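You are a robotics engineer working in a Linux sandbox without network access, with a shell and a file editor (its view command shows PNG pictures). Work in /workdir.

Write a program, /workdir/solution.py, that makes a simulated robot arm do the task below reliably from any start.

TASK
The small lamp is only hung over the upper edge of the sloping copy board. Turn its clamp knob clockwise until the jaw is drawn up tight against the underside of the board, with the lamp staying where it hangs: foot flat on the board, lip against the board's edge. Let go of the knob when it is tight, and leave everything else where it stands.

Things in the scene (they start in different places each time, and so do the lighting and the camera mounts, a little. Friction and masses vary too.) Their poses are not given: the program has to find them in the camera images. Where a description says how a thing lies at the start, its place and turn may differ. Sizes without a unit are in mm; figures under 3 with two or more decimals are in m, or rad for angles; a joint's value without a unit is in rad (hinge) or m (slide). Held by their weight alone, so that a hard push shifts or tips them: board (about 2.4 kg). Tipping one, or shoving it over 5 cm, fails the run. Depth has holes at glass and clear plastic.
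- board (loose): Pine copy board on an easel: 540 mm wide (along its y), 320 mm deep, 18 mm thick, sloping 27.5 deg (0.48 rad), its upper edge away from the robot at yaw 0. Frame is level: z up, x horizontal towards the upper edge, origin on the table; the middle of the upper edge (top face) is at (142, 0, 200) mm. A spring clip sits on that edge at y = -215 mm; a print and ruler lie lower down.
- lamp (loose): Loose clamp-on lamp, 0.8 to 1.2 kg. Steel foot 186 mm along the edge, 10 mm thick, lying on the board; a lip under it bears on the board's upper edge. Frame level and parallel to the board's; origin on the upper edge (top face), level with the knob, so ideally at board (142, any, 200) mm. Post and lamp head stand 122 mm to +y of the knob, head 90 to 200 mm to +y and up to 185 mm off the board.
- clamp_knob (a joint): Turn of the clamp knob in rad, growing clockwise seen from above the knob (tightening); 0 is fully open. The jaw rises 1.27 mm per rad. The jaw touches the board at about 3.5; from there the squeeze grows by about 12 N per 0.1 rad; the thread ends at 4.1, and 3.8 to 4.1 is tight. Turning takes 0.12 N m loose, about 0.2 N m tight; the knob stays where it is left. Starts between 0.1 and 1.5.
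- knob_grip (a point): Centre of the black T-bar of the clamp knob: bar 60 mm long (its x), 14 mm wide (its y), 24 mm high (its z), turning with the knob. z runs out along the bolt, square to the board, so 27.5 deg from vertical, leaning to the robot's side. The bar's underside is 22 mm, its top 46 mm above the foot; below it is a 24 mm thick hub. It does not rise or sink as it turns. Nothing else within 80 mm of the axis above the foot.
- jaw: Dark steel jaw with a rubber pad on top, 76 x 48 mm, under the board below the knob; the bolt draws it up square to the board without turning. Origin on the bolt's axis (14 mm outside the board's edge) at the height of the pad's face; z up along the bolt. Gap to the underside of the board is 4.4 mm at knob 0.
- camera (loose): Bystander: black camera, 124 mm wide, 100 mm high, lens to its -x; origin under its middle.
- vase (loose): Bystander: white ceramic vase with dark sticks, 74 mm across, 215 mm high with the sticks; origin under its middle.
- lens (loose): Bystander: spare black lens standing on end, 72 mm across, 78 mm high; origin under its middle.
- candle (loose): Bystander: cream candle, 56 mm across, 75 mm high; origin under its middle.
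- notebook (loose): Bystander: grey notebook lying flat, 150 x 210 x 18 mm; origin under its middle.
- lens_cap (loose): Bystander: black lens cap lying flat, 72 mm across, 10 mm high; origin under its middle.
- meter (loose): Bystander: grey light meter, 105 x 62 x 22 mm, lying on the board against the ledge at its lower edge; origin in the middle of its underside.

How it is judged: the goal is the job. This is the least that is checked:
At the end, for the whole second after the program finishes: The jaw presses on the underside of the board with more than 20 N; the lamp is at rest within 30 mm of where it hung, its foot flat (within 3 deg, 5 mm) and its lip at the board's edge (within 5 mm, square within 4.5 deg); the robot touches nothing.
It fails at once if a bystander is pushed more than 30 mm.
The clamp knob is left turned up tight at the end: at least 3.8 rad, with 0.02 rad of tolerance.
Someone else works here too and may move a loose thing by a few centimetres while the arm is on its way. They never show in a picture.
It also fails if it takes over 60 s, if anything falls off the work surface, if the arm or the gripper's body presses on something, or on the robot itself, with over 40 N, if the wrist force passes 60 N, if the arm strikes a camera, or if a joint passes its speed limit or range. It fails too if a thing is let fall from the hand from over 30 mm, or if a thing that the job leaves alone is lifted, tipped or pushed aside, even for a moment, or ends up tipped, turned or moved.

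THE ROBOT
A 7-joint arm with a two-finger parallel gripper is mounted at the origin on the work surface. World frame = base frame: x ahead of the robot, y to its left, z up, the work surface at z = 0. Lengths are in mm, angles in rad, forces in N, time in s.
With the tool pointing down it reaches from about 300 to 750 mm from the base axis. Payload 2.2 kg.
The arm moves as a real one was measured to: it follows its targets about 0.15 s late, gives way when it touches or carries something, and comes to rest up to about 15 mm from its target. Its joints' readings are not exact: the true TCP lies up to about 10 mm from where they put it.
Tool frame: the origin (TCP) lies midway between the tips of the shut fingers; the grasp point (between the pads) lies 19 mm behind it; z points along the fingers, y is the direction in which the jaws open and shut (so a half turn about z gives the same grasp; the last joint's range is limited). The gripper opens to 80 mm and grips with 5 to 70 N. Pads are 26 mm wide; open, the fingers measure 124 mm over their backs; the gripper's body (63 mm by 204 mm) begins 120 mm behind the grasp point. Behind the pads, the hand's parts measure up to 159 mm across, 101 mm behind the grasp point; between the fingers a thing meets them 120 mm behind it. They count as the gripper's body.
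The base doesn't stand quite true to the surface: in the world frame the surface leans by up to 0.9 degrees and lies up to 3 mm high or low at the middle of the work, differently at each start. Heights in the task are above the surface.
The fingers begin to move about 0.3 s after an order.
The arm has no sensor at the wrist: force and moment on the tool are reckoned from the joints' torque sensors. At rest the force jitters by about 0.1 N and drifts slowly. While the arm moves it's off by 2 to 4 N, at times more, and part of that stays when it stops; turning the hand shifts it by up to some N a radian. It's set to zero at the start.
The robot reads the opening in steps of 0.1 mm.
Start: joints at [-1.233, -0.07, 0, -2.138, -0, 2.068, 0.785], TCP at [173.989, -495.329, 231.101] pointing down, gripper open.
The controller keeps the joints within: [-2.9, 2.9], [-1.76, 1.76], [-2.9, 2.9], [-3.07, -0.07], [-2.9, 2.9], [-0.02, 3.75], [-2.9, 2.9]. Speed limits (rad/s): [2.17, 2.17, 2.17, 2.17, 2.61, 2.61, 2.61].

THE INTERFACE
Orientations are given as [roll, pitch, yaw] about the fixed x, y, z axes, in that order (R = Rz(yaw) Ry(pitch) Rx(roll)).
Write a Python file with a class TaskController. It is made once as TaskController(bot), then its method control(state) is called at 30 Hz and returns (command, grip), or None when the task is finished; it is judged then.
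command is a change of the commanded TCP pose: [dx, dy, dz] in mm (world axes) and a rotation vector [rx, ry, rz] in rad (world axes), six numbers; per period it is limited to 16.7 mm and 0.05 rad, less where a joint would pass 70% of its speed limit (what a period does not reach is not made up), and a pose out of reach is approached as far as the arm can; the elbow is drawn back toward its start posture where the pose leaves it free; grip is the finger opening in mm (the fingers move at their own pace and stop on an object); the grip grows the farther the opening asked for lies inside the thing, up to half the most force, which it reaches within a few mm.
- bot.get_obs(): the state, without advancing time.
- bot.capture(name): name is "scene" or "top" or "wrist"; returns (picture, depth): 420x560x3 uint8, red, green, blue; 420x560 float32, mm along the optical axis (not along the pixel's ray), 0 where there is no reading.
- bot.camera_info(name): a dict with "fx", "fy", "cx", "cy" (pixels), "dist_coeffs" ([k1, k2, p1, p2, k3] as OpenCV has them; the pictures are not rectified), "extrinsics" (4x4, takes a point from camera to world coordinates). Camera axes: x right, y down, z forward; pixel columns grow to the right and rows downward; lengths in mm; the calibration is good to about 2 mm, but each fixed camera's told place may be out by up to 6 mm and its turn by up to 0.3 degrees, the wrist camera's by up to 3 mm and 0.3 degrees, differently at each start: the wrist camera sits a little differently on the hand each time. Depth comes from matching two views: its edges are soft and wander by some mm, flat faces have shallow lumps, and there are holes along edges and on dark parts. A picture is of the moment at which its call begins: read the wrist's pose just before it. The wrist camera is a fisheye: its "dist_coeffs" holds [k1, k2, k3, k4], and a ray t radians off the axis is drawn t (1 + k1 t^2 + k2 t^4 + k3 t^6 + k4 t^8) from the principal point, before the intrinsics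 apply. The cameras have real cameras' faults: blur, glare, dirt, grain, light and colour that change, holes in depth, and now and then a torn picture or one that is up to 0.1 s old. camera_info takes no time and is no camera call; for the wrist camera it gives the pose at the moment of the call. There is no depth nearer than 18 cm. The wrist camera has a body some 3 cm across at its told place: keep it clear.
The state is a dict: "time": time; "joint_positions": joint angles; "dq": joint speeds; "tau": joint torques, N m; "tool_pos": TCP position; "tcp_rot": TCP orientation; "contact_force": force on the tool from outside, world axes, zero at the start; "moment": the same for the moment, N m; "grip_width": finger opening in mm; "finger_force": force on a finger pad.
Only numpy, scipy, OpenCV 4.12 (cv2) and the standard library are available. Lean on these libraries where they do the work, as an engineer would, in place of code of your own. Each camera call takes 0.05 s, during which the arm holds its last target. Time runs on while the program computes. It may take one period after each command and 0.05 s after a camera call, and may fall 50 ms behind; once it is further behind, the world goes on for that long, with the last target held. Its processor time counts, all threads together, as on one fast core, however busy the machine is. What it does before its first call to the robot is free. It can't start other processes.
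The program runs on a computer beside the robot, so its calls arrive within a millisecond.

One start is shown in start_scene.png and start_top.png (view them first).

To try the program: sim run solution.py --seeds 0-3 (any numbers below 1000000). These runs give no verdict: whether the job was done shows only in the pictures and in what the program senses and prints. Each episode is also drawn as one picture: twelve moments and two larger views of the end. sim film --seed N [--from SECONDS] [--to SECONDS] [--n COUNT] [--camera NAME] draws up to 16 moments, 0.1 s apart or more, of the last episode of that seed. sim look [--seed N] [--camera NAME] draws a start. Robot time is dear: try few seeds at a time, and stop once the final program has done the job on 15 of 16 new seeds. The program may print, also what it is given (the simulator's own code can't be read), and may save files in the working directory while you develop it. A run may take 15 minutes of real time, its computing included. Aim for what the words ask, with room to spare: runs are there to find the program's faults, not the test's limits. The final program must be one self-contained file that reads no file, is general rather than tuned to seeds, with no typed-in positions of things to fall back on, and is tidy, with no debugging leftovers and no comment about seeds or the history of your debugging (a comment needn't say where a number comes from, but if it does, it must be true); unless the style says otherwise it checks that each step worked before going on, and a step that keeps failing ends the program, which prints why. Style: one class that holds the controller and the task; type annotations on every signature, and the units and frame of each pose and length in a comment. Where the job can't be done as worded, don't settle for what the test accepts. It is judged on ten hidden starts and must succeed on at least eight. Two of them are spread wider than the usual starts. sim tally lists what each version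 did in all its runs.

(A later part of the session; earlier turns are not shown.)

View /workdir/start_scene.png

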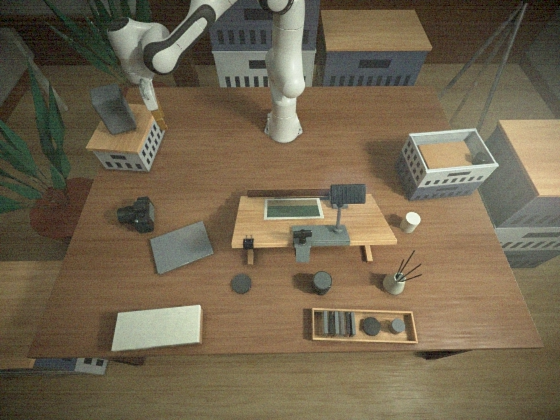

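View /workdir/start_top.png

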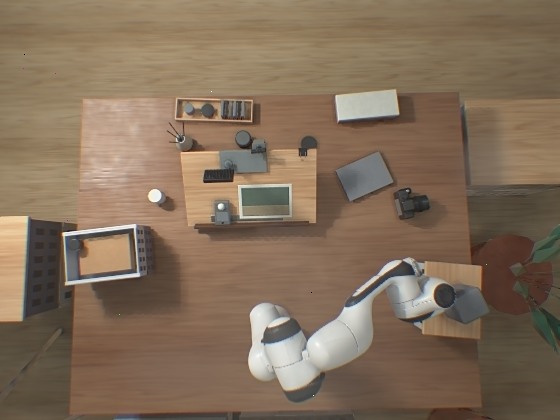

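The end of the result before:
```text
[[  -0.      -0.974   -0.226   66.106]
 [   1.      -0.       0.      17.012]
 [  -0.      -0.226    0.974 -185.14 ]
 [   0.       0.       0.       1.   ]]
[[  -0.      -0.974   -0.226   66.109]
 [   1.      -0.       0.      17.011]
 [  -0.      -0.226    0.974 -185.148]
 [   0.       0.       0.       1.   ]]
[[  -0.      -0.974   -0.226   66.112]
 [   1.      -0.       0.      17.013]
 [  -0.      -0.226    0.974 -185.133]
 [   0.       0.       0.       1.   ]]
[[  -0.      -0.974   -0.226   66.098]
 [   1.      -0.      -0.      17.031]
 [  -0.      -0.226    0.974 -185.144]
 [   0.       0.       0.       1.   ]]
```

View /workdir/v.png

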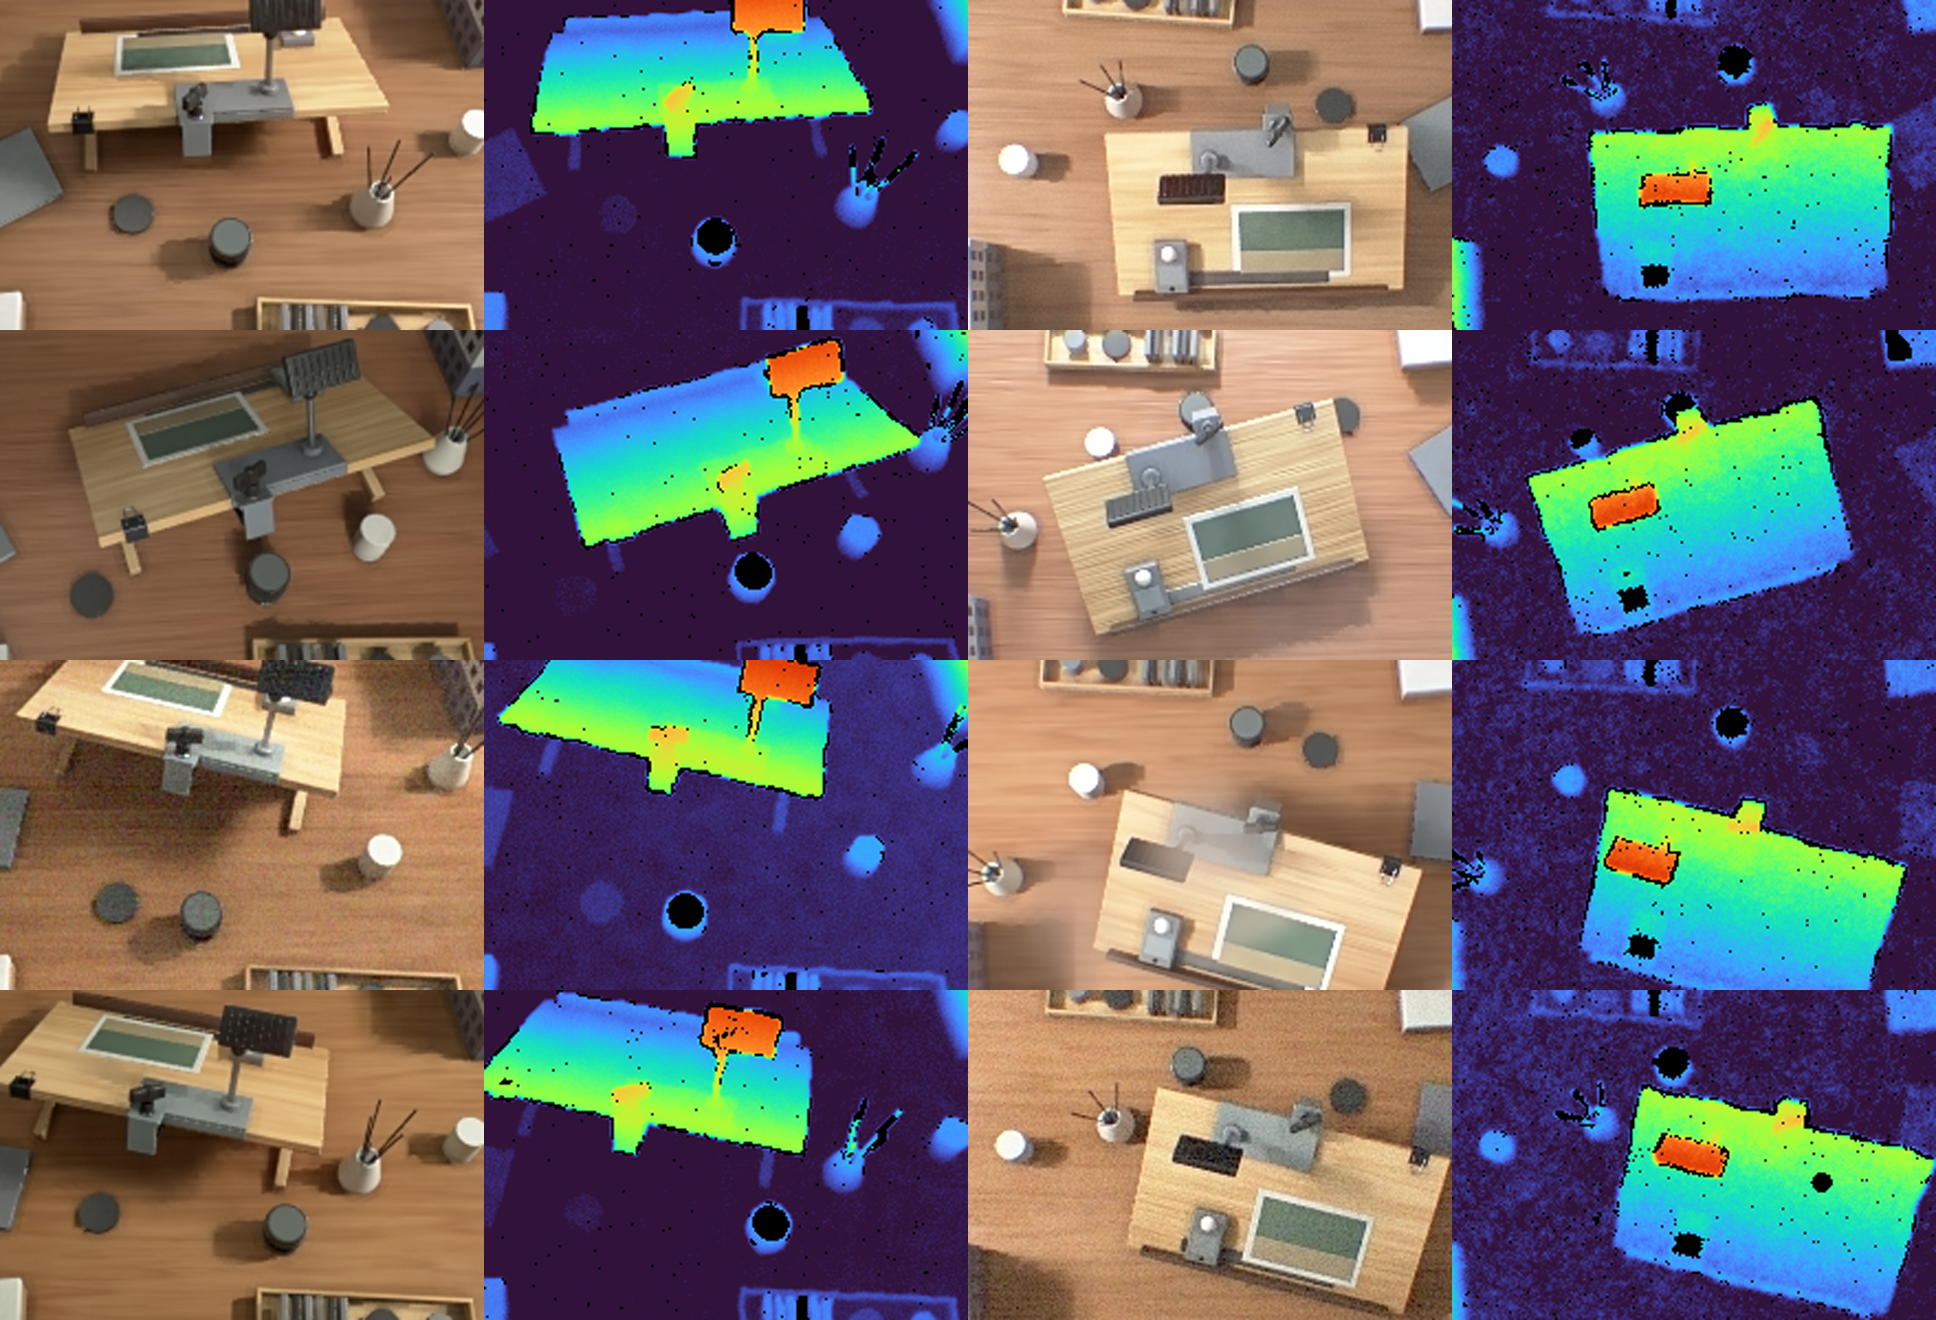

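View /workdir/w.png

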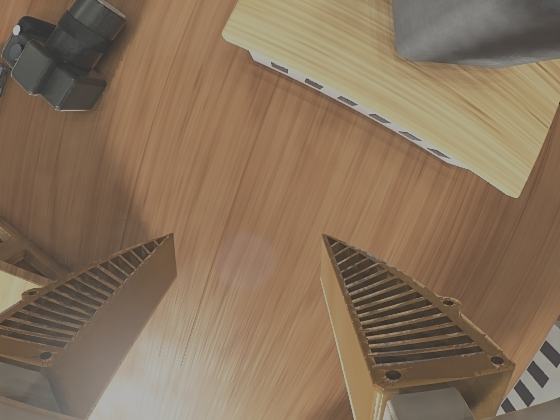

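```bash
cd /workdir; cat > v1.py <<'E'
import pickle,glob,numpy as np,cv2,time
from scipy.spatial.transform import Rotation as R
def cloud(d,ci):
    v,u=np.mgrid[:420,:560]
    p=np.stack([(u-ci['cx'])/ci['fx']*d,(v-ci['cy'])/ci['fy']*d,d],-1)
    E=ci['extrinsics'];return p@E[:3,:3].T+E[:3,3]
rows=[]
for f in sorted(glob.glob('d/p0*')):
    o=pickle.load(open(f,'rb'));r=[]
    for n in ['scene','top']:
        (im,d),ci=o[n]
        P=cloud(d,ci)[d>0]
        P=P[(P[:,2]>50)&(P[:,2]<450)&(np.hypot(P[:,0],P[:,1])<900)&(P[:,0]>200)]
        best=(0,)
        for yaw in np.arange(-1,1,.02):
            nn=np.array([-np.sin(.48)*np.cos(yaw),-np.sin(.48)*np.sin(yaw),np.cos(.48)])
            h,e=np.histogram(P@nn,np.arange(-600,300,6))
            if h.max()>best[0]:best=(h.max(),nn,e[h.argmax()]+3)
        _,nn,dd=best
        for t in (8,5,4):
            Q=P[abs(P@nn-dd)<t];c=Q.mean(0);nn=np.linalg.svd(Q-c,full_matrices=False)[2][2];nn*=np.sign(nn[2]);dd=c@nn
        y=np.cross(nn,[0,0,1]);y/=np.linalg.norm(y);x=np.cross(y,nn)
        print(n,'slope',np.degrees(np.arccos(nn[2])),'yaw',np.degrees(np.arctan2(-nn[1],-nn[0])),len(Q),np.std(Q@nn))
        c=c+x*(200-c[2])/x[2]
        L=(P-c)@np.array([x,y,nn]).T
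        hd=L[(L[:,2]>120)&(L[:,2]<220)&(abs(L[:,1])<320)&(abs(L[:,0])<200)]
        print(' head',np.percentile(hd,[1,50,99],axis=0).round().tolist())
        k=L[(L[:,2]>35)&(L[:,2]<70)&(abs(L[:,1]-np.median(hd[:,1])+145)<50)&(abs(L[:,0])<70)]
        print(' knob',len(k),np.median(k,0).round(),k[:,2].max(),(c+np.median(k,0)@np.array([x,y,nn])).round())
        L-=[0,np.median(k,0)[1],0]
        I=np.zeros((300,900,3),np.uint8)
        for p in L[(abs(L[:,1])<250)&(L[:,2]>-60)]:
            col=cv2.applyColorMap(np.uint8([[np.clip(p[2]*1.2+20,0,255)]]),cv2.COLORMAP_TURBO)[0,0].tolist()
            cv2.circle(I,(int(250-p[1]),int(80-p[0])),1,col,-1)
            cv2.circle(I,(int(800+p[0]),int(230-p[2])),1,col,-1)
        r.append(I)
    rows.append(np.hstack(r))
cv2.imwrite('v.png',np.vstack(rows))
E
python3 v1.py
```

View /workdir/v.png

```text
scene slope 27.886550628696305 yaw 2.935783369507351 4575 1.6359231962662444
 head [[-103.0, 63.0, 121.0], [-54.0, 113.0, 153.0], [-41.0, 166.0, 177.0]]
 knob 95 [ 10. -30.  48.] 58.13848418873503 [610. -14. 247.]
top slope 27.873489566816005 yaw 3.354460093965454 4100 2.217656597010227
 head [[-80.0, 74.0, 122.0], [-51.0, 125.0, 160.0], [-39.0, 182.0, 180.0]]
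 knob 65 [  7. -23.  52.] 64.88303895252682 [604. -21. 249.]
scene slope 26.41149471144487 yaw 15.0790174245134 5613 1.6698301020735218
 head [[-95.0, 80.0, 124.0], [-54.0, 129.0, 152.0], [-43.0, 191.0, 176.0]]
 knob 102 [  7. -16.  49.] 58.374138429980945 [690.  76. 247.]
top slope 27.235334625852758 yaw 15.667033518843258 3973 2.237970258853953
 head [[-67.0, 59.0, 123.0], [-40.0, 111.0, 159.0], [-27.0, 162.0, 180.0]]
 knob 49 [ 18. -28.  46.] 55.461427803717605 [674.  96. 249.]
scene slope 26.694143626359345 yaw -14.458140183129393 4228 1.7834935199336504
 head [[-60.0, 132.0, 121.0], [-21.0, 184.0, 152.0], [-9.0, 237.0, 176.0]]
 knob 110 [37. 40. 48.] 57.29273934991663 [558. -15. 259.]
top slope 27.451318987854158 yaw -13.739787778719823 4240 2.2538572253451425
 head [[-62.0, 147.0, 124.0], [-32.0, 196.0, 156.0], [-17.0, 250.0, 183.0]]
 knob 59 [27. 51. 46.] 59.82389912101017 [565. -14. 253.]
scene slope 27.180724904761124 yaw -11.608637670474534 4649 1.7162933122826287
 head [[-94.0, 102.0, 122.0], [-49.0, 158.0, 152.0], [-37.0, 208.0, 176.0]]
 knob 105 [ 8.  9. 47.] 56.97959722122189 [621. -84. 246.]
top slope 27.687214347030004 yaw -11.75252259038774 3985 2.2566321395990214
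 head [[-67.0, 107.0, 122.0], [-35.0, 159.0, 160.0], [-23.0, 215.0, 180.0]]
 knob 68 [23. 14. 49.] 60.44924786560283 [626. -88. 253.]
```

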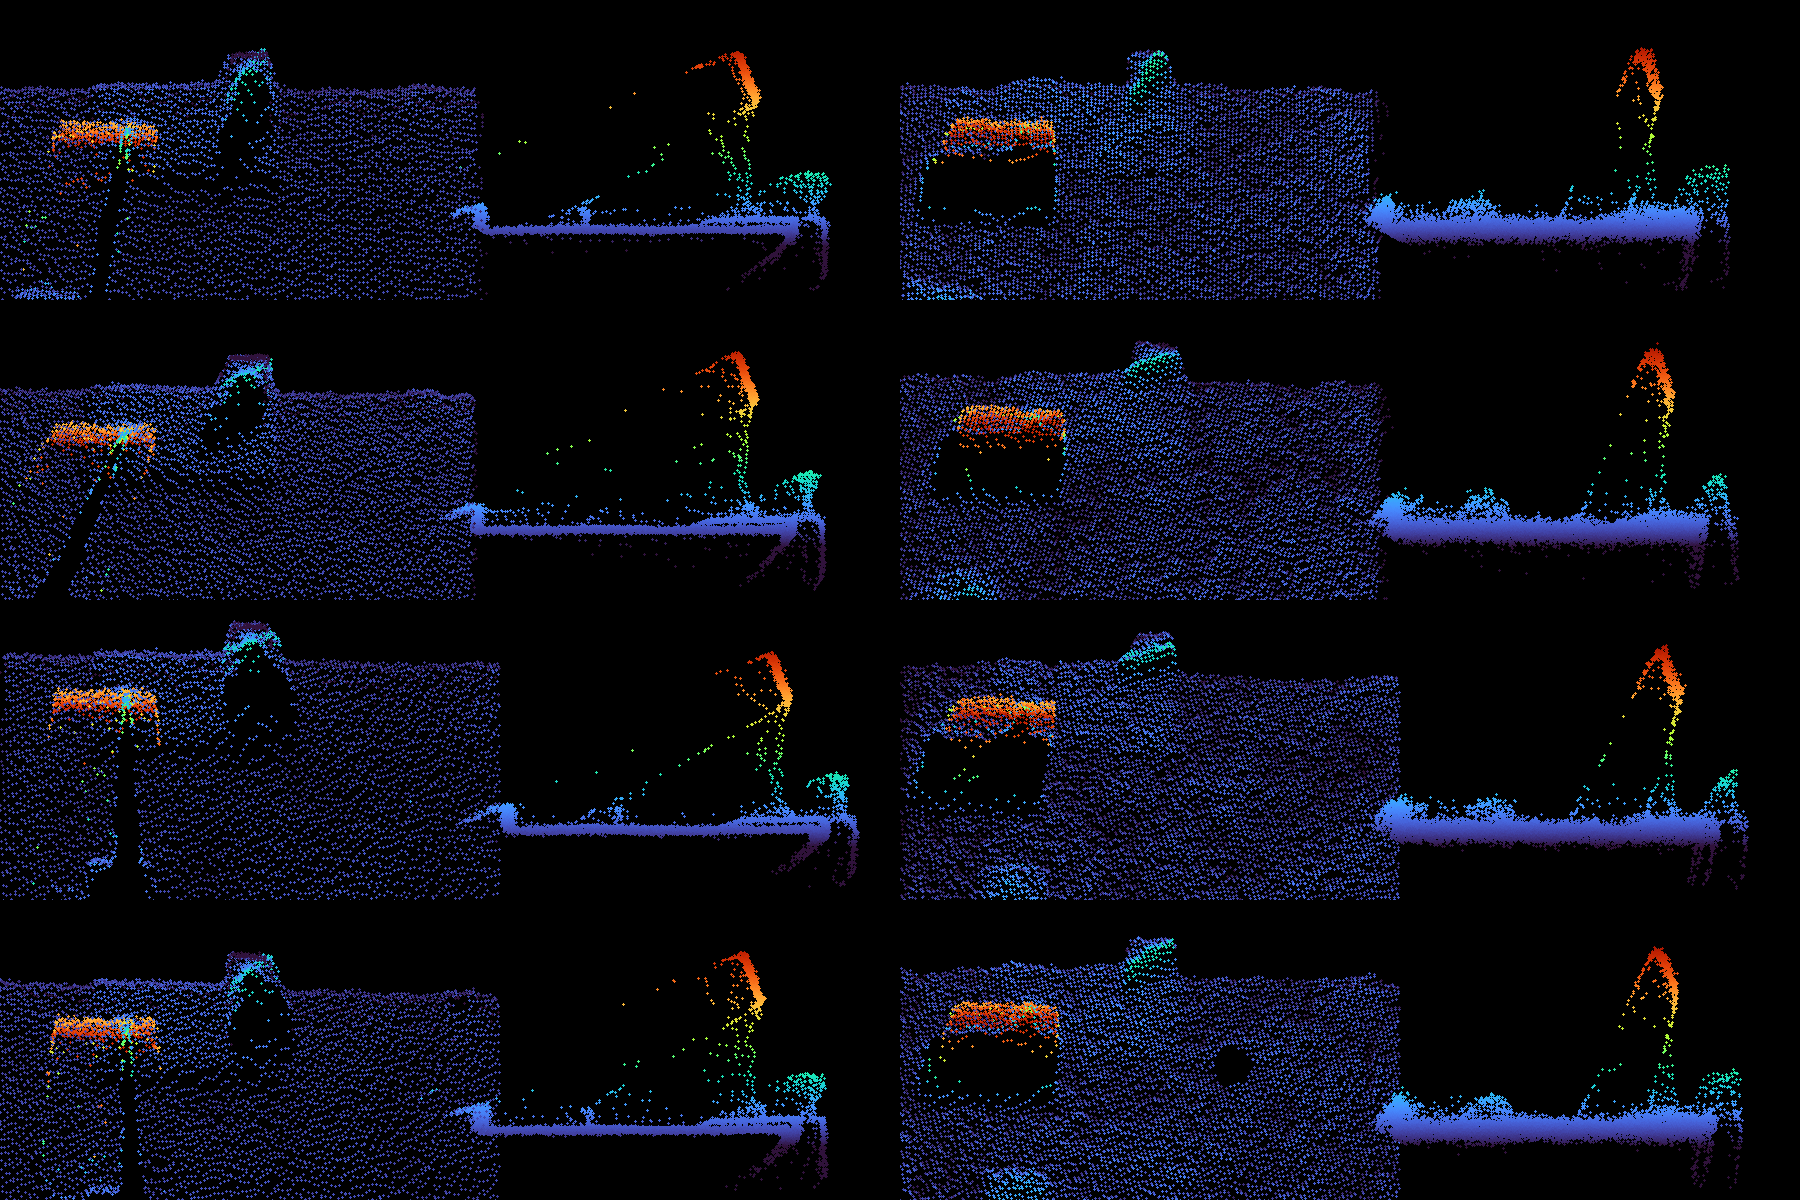

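```bash
cd /workdir; cat > probe1.py <<'E'
import numpy as np, pickle, time
from scipy.spatial.transform import Rotation as R
def cloud(d,ci):
    v,u=np.mgrid[:420,:560]
    p=np.stack([(u-ci['cx'])/ci['fx']*d,(v-ci['cy'])/ci['fy']*d,d],-1)
    E=ci['extrinsics'];return p@E[:3,:3].T+E[:3,3]
class TaskController:
    def __init__(s,bot):
        s.bot=bot; s.g=s.run(); s.log=[]; s.shots=[]; s.grip=80.; s.tag=''; s.I=np.zeros(6)
    def control(s,st):
        s.st=st; s.p=np.array(st['tool_pos']); s.R=R.from_euler('xyz',st['tcp_rot'])
        if not s.log: s.cp=s.p.copy(); s.cR=s.R
        try: p,r=next(s.g)
        except StopIteration:
            pickle.dump((s.log,s.shots,s.B,s.k),open('d/p1_%d.pkl'%s.k[0],'wb')); return None
        dp=p-s.cp; dr=(r*s.cR.inv()).as_rotvec()
        dp*=min(1,16/max(np.linalg.norm(dp),1e-9)); dr*=min(1,.048/max(np.linalg.norm(dr),1e-9))
        s.cp=s.cp+dp; s.cR=R.from_rotvec(dr)*s.cR
        s.log.append((st,s.cp,s.cR.as_quat(),s.tag))
        return np.r_[dp,dr],s.grip
    def move(s,p,r,T,rv=None):
        p0,r0=s.cp.copy(),s.cR
        if rv is None: rv=(r*r0.inv()).as_rotvec()
        n=int(T*30)
        for i in range(1,n+1):
            a=.5-.5*np.cos(np.pi*i/n); yield p0+a*(p-p0),R.from_rotvec(a*rv)*r0
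    def wait(s,T):
        for i in range(int(T*30)): yield s.cp,s.cR
    def shot(s,n='wrist'):
        st=s.bot.get_obs(); ci=s.bot.camera_info(n); s.shots.append((n,s.bot.capture(n),ci,st))
    def run(s):
        ci=s.bot.camera_info('scene'); im,d=s.bot.capture('scene')
        P=cloud(d,ci)[d>0]
        P=P[(P[:,2]>50)&(P[:,2]<450)&(np.hypot(P[:,0],P[:,1])<900)&(P[:,0]>200)]
        best=(0,)
        for yaw in np.arange(-1,1,.02):
            nn=np.array([-np.sin(.48)*np.cos(yaw),-np.sin(.48)*np.sin(yaw),np.cos(.48)])
            h,e=np.histogram(P@nn,np.arange(-600,300,6))
            if h.max()>best[0]:best=(h.max(),nn,e[h.argmax()]+3)
        _,nn,dd=best
        for t in (8,5,4):
            Q=P[abs(P@nn-dd)<t];c=Q.mean(0);nn=np.linalg.svd(Q-c,full_matrices=False)[2][2];nn*=np.sign(nn[2]);dd=c@nn
        y=np.cross(nn,[0,0,1]);y/=np.linalg.norm(y);x=np.cross(y,nn)
        c=c+x*(200-c[2])/x[2]; B=np.array([x,y,nn]).T
        L=(P-c)@B
        hd=L[(L[:,2]>120)&(L[:,2]<220)&(abs(L[:,1])<320)&(abs(L[:,0])<200)]
        k=np.median(L[(L[:,2]>35)&(L[:,2]<70)&(abs(L[:,1]-np.median(hd[:,1])+145)<50)&(abs(L[:,0])<70)],0);k[2]=0
        k=c+B@k; s.B=B;s.k=k
        ori=lambda th:R.from_matrix(B)*R.from_euler('xyz',[np.pi,0,np.pi-th])
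        yield from s.move(s.cp+[0,0,170],s.cR,1)
        r=ori(1.5); 
        rv=(r*s.cR.inv()).as_rotvec(); print(rv)
        yield from s.move(s.cp*.5+.5*(k+170*nn)+[60,-40,20],R.from_rotvec(rv/2)*s.cR,2)
        yield from s.move(k+170*nn,r,2)
        yield from s.wait(.7); s.shot()
        yield from s.move(k+110*nn,ori(.5),1.5)
        yield from s.wait(.7); s.shot()
        yield from s.move(k+80*nn,ori(.5),1)
        yield from s.wait(1); s.shot(); s.shot('scene'); s.shot('top')
        s.grip=40
        yield from s.wait(1); s.shot()
        s.grip=14
        yield from s.wait(1); s.shot()
        s.grip=80
        s.tag='sweep'
        for th in (1.5,2.5,3.3,4.):
            yield from s.move(k+80*nn,ori(th),1.5)
            yield from s.wait(.7); s.shot()
            if th==2.5: s.shot('scene'); s.shot('top')
        s.tag='back'
        yield from s.move(k+80*nn,None,6,nn*3.5)
        yield from s.wait(1); s.shot()
        s.tag='fw'
        yield from s.move(k+80*nn,None,6,-nn*3.5)
        yield from s.wait(1); s.shot()
E
sim run probe1.py --seeds 0-2; ls d pics
```

```text
seed 0: ran (36.8 s)
  peaks (forces smoothed over 0.04 s; joint_speed as a share of its limit): {'wrist_N': 1.7, 'joint_speed': 0.37}
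  printed:
    [-0.62836339 -0.00859375  2.56131744]
seed 1: ran (36.8 s)
  peaks (forces smoothed over 0.04 s; joint_speed as a share of its limit): {'wrist_N': 1.7, 'joint_speed': 0.39}
  printed:
    [-0.69044145 -0.19219155  3.05562253]
seed 2: ran (36.8 s)
  peaks (forces smoothed over 0.04 s; joint_speed as a share of its limit): {'wrist_N': 1.71, 'joint_speed': 0.39}
  printed:
    [-0.64712789 -0.02484195  2.60677697]
seed 0 drawn, picture: /workdir/pics/film_7_0.png
seed 1 drawn, picture: /workdir/pics/film_7_1.png
seed 2 drawn, picture: /workdir/pics/film_7_2.png
3 run
d:
p0_1799221110223.pkl
p0_1799221110716.pkl
p0_1799221110719.pkl
p0_1799221110764.pkl
p1_578.pkl
p1_642.pkl
p1_710.pkl

pics:
film_7_0.png
film_7_1.png
film_7_2.png
```

```bash
cd /workdir; cat > plot.py <<'E'
import numpy as np,cv2
COL=[(0,0,220),(0,150,0),(220,0,0),(0,150,200),(200,0,200),(150,150,0),(0,0,0)]
def panel(t,Y,title,w=900,h=220):
    Y=np.asarray(Y,float).reshape(len(t),-1);t=np.asarray(t);I=np.full((h,w,3),255,np.uint8)
    lo,hi=np.nanmin(Y),np.nanmax(Y);hi+=1e-9
    X=(50+(t-t[0])/(t[-1]-t[0])*(w-55));f=lambda y:h-15-(y-lo)/(hi-lo)*(h-30)
    for v in np.linspace(lo,hi,5): cv2.line(I,(50,int(f(v))),(w,int(f(v))),(225,)*3);cv2.putText(I,'%.2f'%v,(0,int(f(v))+4),0,.4,(0,0,0))
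    if lo<0<hi: cv2.line(I,(50,int(f(0))),(w,int(f(0))),(120,)*3)
    for s in range(int(t[0])+1,int(t[-1])+1,2):
        x=int(np.interp(s,t,X));cv2.line(I,(x,0),(x,h),(235,)*3);cv2.putText(I,str(s),(x,h-2),0,.35,(0,0,0))
    for j in range(Y.shape[1]): cv2.polylines(I,[np.c_[X,f(Y[:,j])].astype(np.int32)],False,COL[j],1,cv2.LINE_AA)
    cv2.putText(I,title,(60,12),0,.45,(0,0,0));return I
E
cat > v2.py <<'E'
import pickle,glob,numpy as np,cv2
from plot import panel
from scipy.spatial.transform import Rotation as R
cols=[]
for f in ['d/p1_642.pkl','d/p1_710.pkl']:
    log,shots,B,k=pickle.load(open(f,'rb'))
    log=[l for l in log if l[0]['time']>8.8]
    t=[l[0]['time'] for l in log];g=lambda n:np.array([l[0][n] for l in log])
    e=(g('tool_pos')-np.array([l[1] for l in log]))@B
    er=(R.from_euler('xyz',g('tcp_rot'))*R.from_quat([l[2] for l in log]).inv()).as_rotvec()@B
    q=g('joint_positions');print(q[0],q[-1])
    cols.append(np.vstack([panel(t,e,'pos err'),panel(t,np.degrees(er[:,:2]),'tilt err'),panel(t,q[:,:6]-q[0,:6],'q'),panel(t,g('contact_force')@B,'F'),panel(t,g('moment')@B,'M'),panel(t,np.c_[g('moment')@B[:,2],g('tau')[:,6]],'Mz tau7')]))
cv2.imwrite('v.png',np.hstack(cols))
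log,shots,B,k=pickle.load(open('d/p1_642.pkl','rb'))
ims=[s[1][0][...,::-1] for s in shots if s[0]=='wrist'][:9]
cv2.imwrite('w.png',np.vstack([np.hstack(ims[i:i+3]) for i in (0,3,6)]))
E
python3 v2.py
```

View /workdir/v.png

View /workdir/w.png

View /workdir/pics/film_7_0.png

```text
[-0.08708112 -0.19922692 -0.03200013 -2.3272517  -0.0693153   2.56958623
 -1.70422003] [-0.26757828 -0.17507215  0.14073561 -2.32817966 -0.03062527  2.60833549
  1.72250823]
[ 0.05113444  0.00878527  0.03223682 -2.08455144  0.14106334  2.51365426
 -2.11528805] [ 0.09131602  0.02947232 -0.00680003 -2.08455711  0.14107851  2.5466125
  1.33917542]
```

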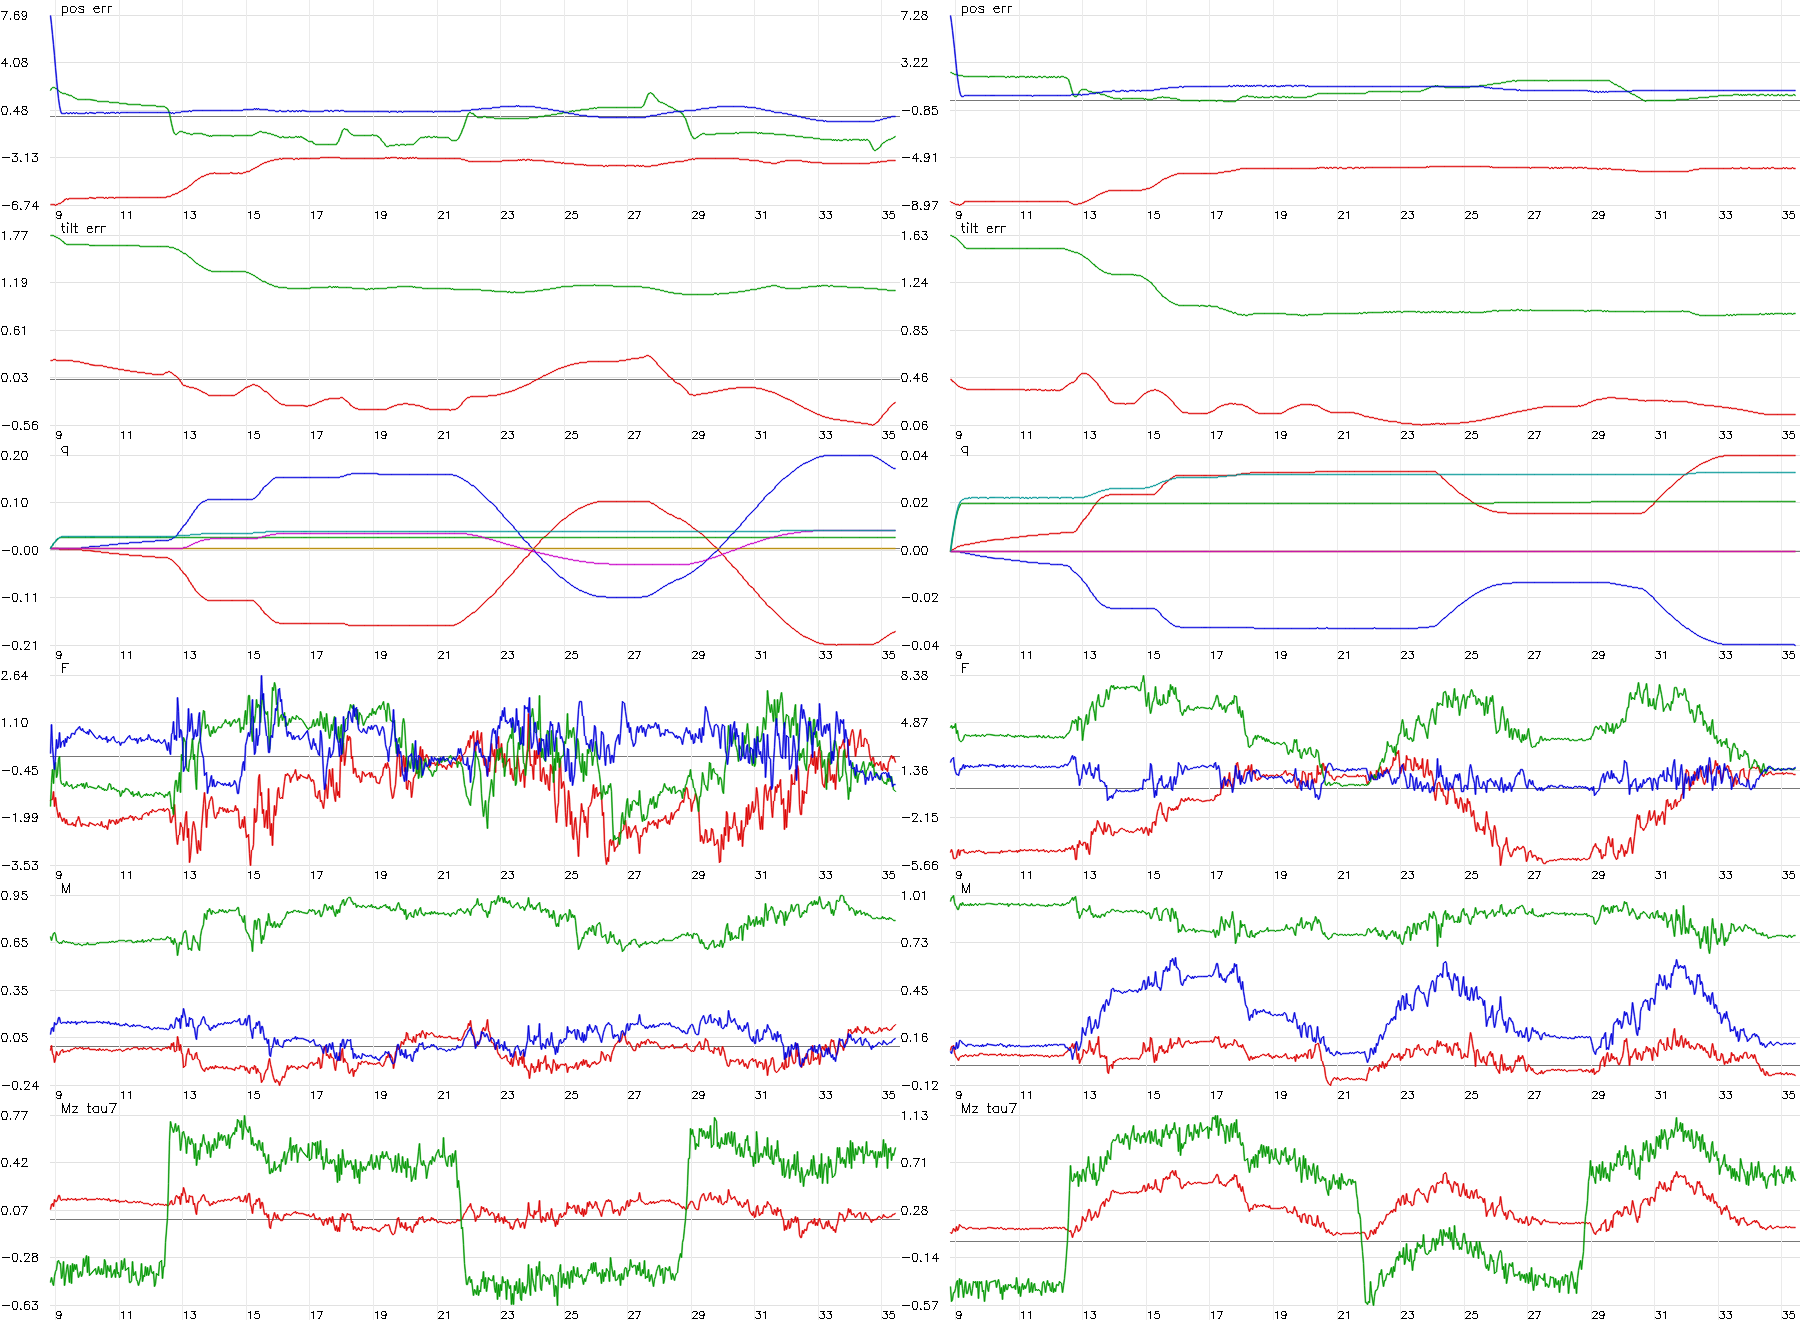

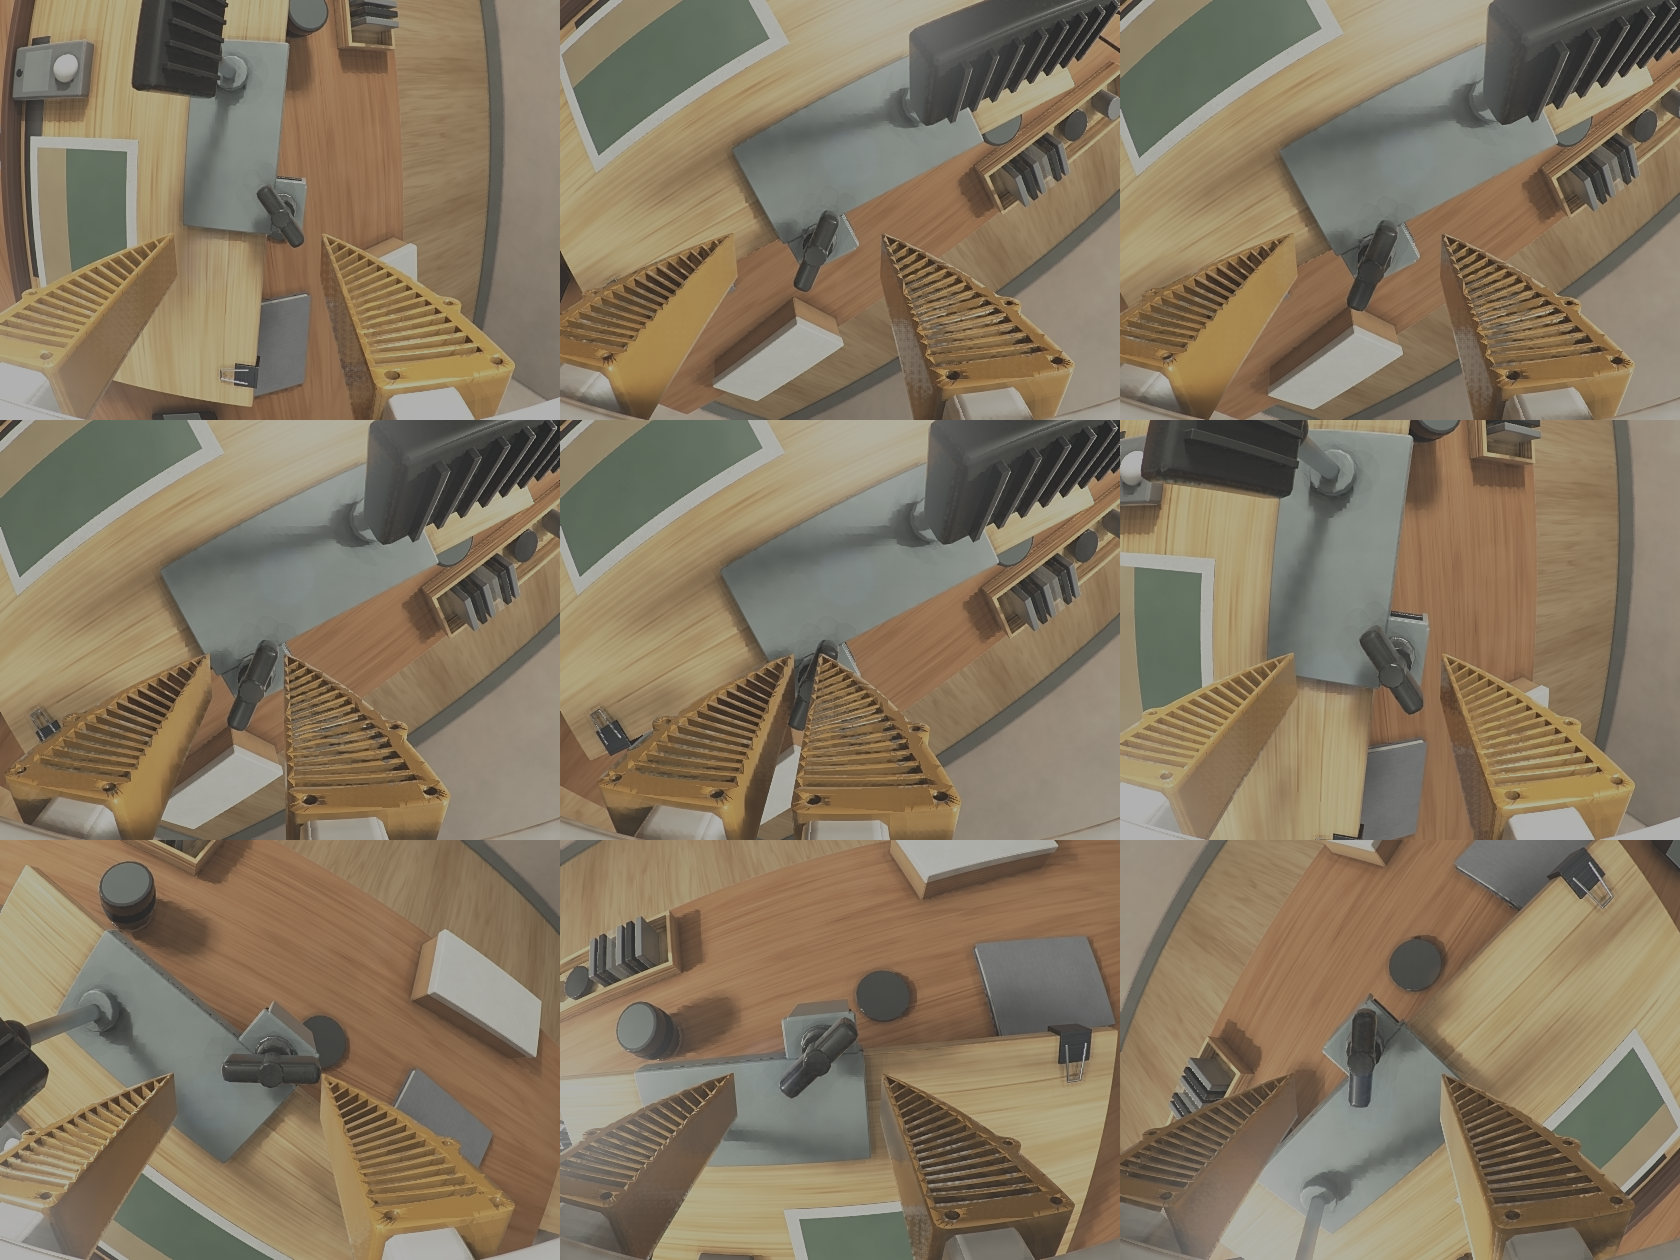

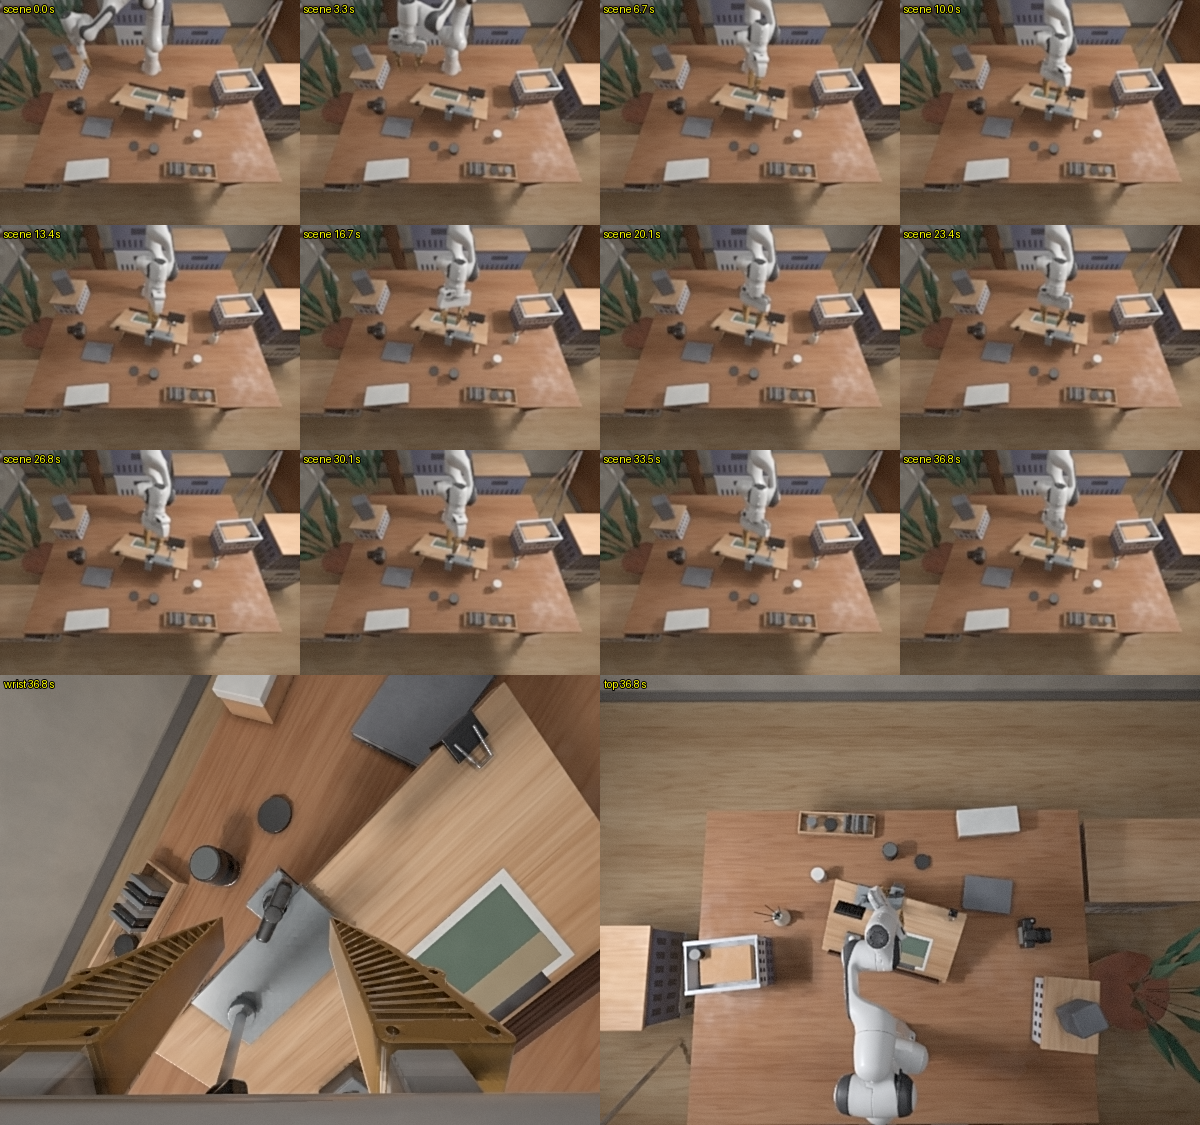

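```bash
cd /workdir; cat > v3.py <<'E'
import pickle,glob,numpy as np,cv2,sys
from scipy.spatial.transform import Rotation as R
def rays(ci):
    v,u=np.mgrid[:420,:560];K=np.array([[ci['fx'],0,ci['cx']],[0,ci['fy'],ci['cy']],[0,0,1]])
    xy=cv2.fisheye.undistortPoints(np.stack([u,v],-1).reshape(-1,1,2).astype(float),K,ci['dist_coeffs']).reshape(420,560,2)
    return np.dstack([xy,np.ones((420,560))]),K
rows=[]
for f in sorted(glob.glob('d/p1*')):
    log,shots,B,k=pickle.load(open(f,'rb'))
    ws=[s for s in shots if s[0]=='wrist'];r1=[];r2=[]
    for i in (0,1,2,5,6,7,8):
        _,(im,d),ci,st=ws[i];ry,K=rays(ci);E=ci['extrinsics']
        L=((ry*d[...,None])@E[:3,:3].T+E[:3,3]-k)@B
        m=(d>0)&(abs(L[...,2])<6)&(L[...,0]<-30)&(L[...,0]>-250)&((L[...,1]<-45)|(L[...,0]<-105))&(abs(L[...,1])<200)
        Q=L[m];A=np.c_[Q[:,:2],np.ones(len(Q))];c=np.linalg.lstsq(A,Q[:,2],rcond=None)[0]
        kn=L[(d>0)&(np.hypot(L[...,0],L[...,1])<40)&(L[...,2]>45)&(L[...,2]<66)]
        ft=L[(d>0)&(L[...,0]>-70)&(L[...,0]<-35)&(L[...,1]>-10)&(L[...,1]<70)&(L[...,2]<20)]
        print(i,len(Q),np.degrees(c[:2]).round(2),c[2].round(1),np.std(A@c-Q[:,2]).round(2),'knob',len(kn),kn.mean(0).round(1),np.percentile(kn[:,2],80).round(1),'foot',np.median(ft[:,2]).round(1))
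        if i==0:
            hd=L[(d>0)&(L[...,2]>110)&(L[...,2]<200)&(L[...,1]>70)&(L[...,0]<-20)&(L[...,0]>-130)];print(' head n',len(hd))
        gx,gy=np.mgrid[50:-50:-.4,50:-50:-.4]
        W=np.stack([gx,gy,0*gx+52],-1)@B.T+k;C=(W-E[:3,3])@E[:3,:3]
        uv=cv2.fisheye.distortPoints((C[...,:2]/C[...,2:]).reshape(-1,1,2),K,ci['dist_coeffs']).reshape(*gx.shape,2).astype(np.float32)
        r1.append(cv2.remap(im[...,::-1],uv,None,cv2.INTER_CUBIC))
        h=cv2.applyColorMap(np.clip((L[...,2]+10)/80*255,0,255).astype(np.uint8),cv2.COLORMAP_TURBO);h[d==0]=255
        r2.append(cv2.remap(h,uv,None,cv2.INTER_NEAREST))
    rows+=[np.hstack(r1),np.hstack(r2)]
cv2.imwrite('v.png',np.vstack(rows))
E
python3 v3.py
```

View /workdir/v.png

```text
0 8754 [0.68 0.06] -3.2 1.1 knob 987 [ 5.6 -1.3 52.5] 53.9 foot 5.3
 head n 3895
1 12689 [ 0.67 -0.15] -4.0 0.63 knob 1573 [ 6.2 -2.  52.1] 53.7 foot 4.8
2 13111 [ 0.64 -0.1 ] -4.1 0.6 knob 2014 [ 5.3 -1.1 52.1] 53.6 foot 4.8
5 9135 [0.54 0.19] -3.5 1.09 knob 2082 [ 4.6 -0.5 52.3] 53.7 foot 5.1
6 756 [-0.03  0.01] -5.7 0.3 knob 2198 [ 4.7 -1.2 52.1] 53.7 foot 5.3
7 6234 [0.56 0.33] -3.2 0.79 knob 2175 [ 5.3 -1.9 52.1] 53.7 foot 5.2
8 12804 [ 1.31 -0.1 ] -3.5 0.62 knob 2075 [ 5.7 -2.5 52.4] 53.7 foot 5.5
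0 23491 [ 1.05 -0.8 ] 1.8 0.97 knob 999 [ 7.  -6.1 57.8] 60.0 foot 11.0
 head n 3324
1 43882 [ 0.87 -0.44] 1.7 0.9 knob 1578 [ 8.6 -7.1 58.3] 59.9 foot 11.0
2 43672 [ 0.81 -0.36] 1.7 0.83 knob 2017 [ 7.8 -6.4 58.3] 60.0 foot 11.1
5 30114 [ 1.05 -0.7 ] 1.9 0.91 knob 1876 [ 4.2 -2.7 57.8] 60.1 foot 11.1
6 8712 [ 0.71 -0.73] 1.2 0.75 knob 2468 [ 7.6 -6.8 57.3] 60.0 foot 11.2
7 13827 [ 1.39 -0.72] 2.8 0.92 knob 2439 [ 8.5 -7.7 57.9] 60.1 foot 11.2
8 35820 [ 1.01 -0.53] 2.8 0.82 knob 2213 [ 8.9 -7.5 58.6] 60.2 foot 11.5
0 17179 [ 0.45 -1.36] 5.5 0.91 knob 1105 [-1.   0.4 61.7] 64.0 foot 15.2
 head n 2717
1 27386 [ 0.3 -0.7] 4.8 0.79 knob 1684 [ 1.4 -3.2 62.1] 64.0 foot 15.0
2 28093 [ 0.25 -0.74] 4.7 0.75 knob 2074 [ 0.3 -1.6 61.9] 63.9 foot 15.1
5 24458 [ 0.55 -1.38] 5.8 0.86 knob 2119 [-1.5  2.5 61.8] 64.0 foot 15.4
6 9308 [ 0.46 -1.16] 5.6 0.72 knob 2616 [ 1.5  2.5 60.8] 63.9 foot 15.5
7 5121 [ 1.25 -0.89] 6.7 0.9 knob 2482 [ 3.9  1.8 61. ] 63.9 foot 15.3
8 13801 [ 0.47 -0.19] 6.1 0.62 knob 2163 [ 5.3  0.2 62.3] 64.1 foot 15.3
```

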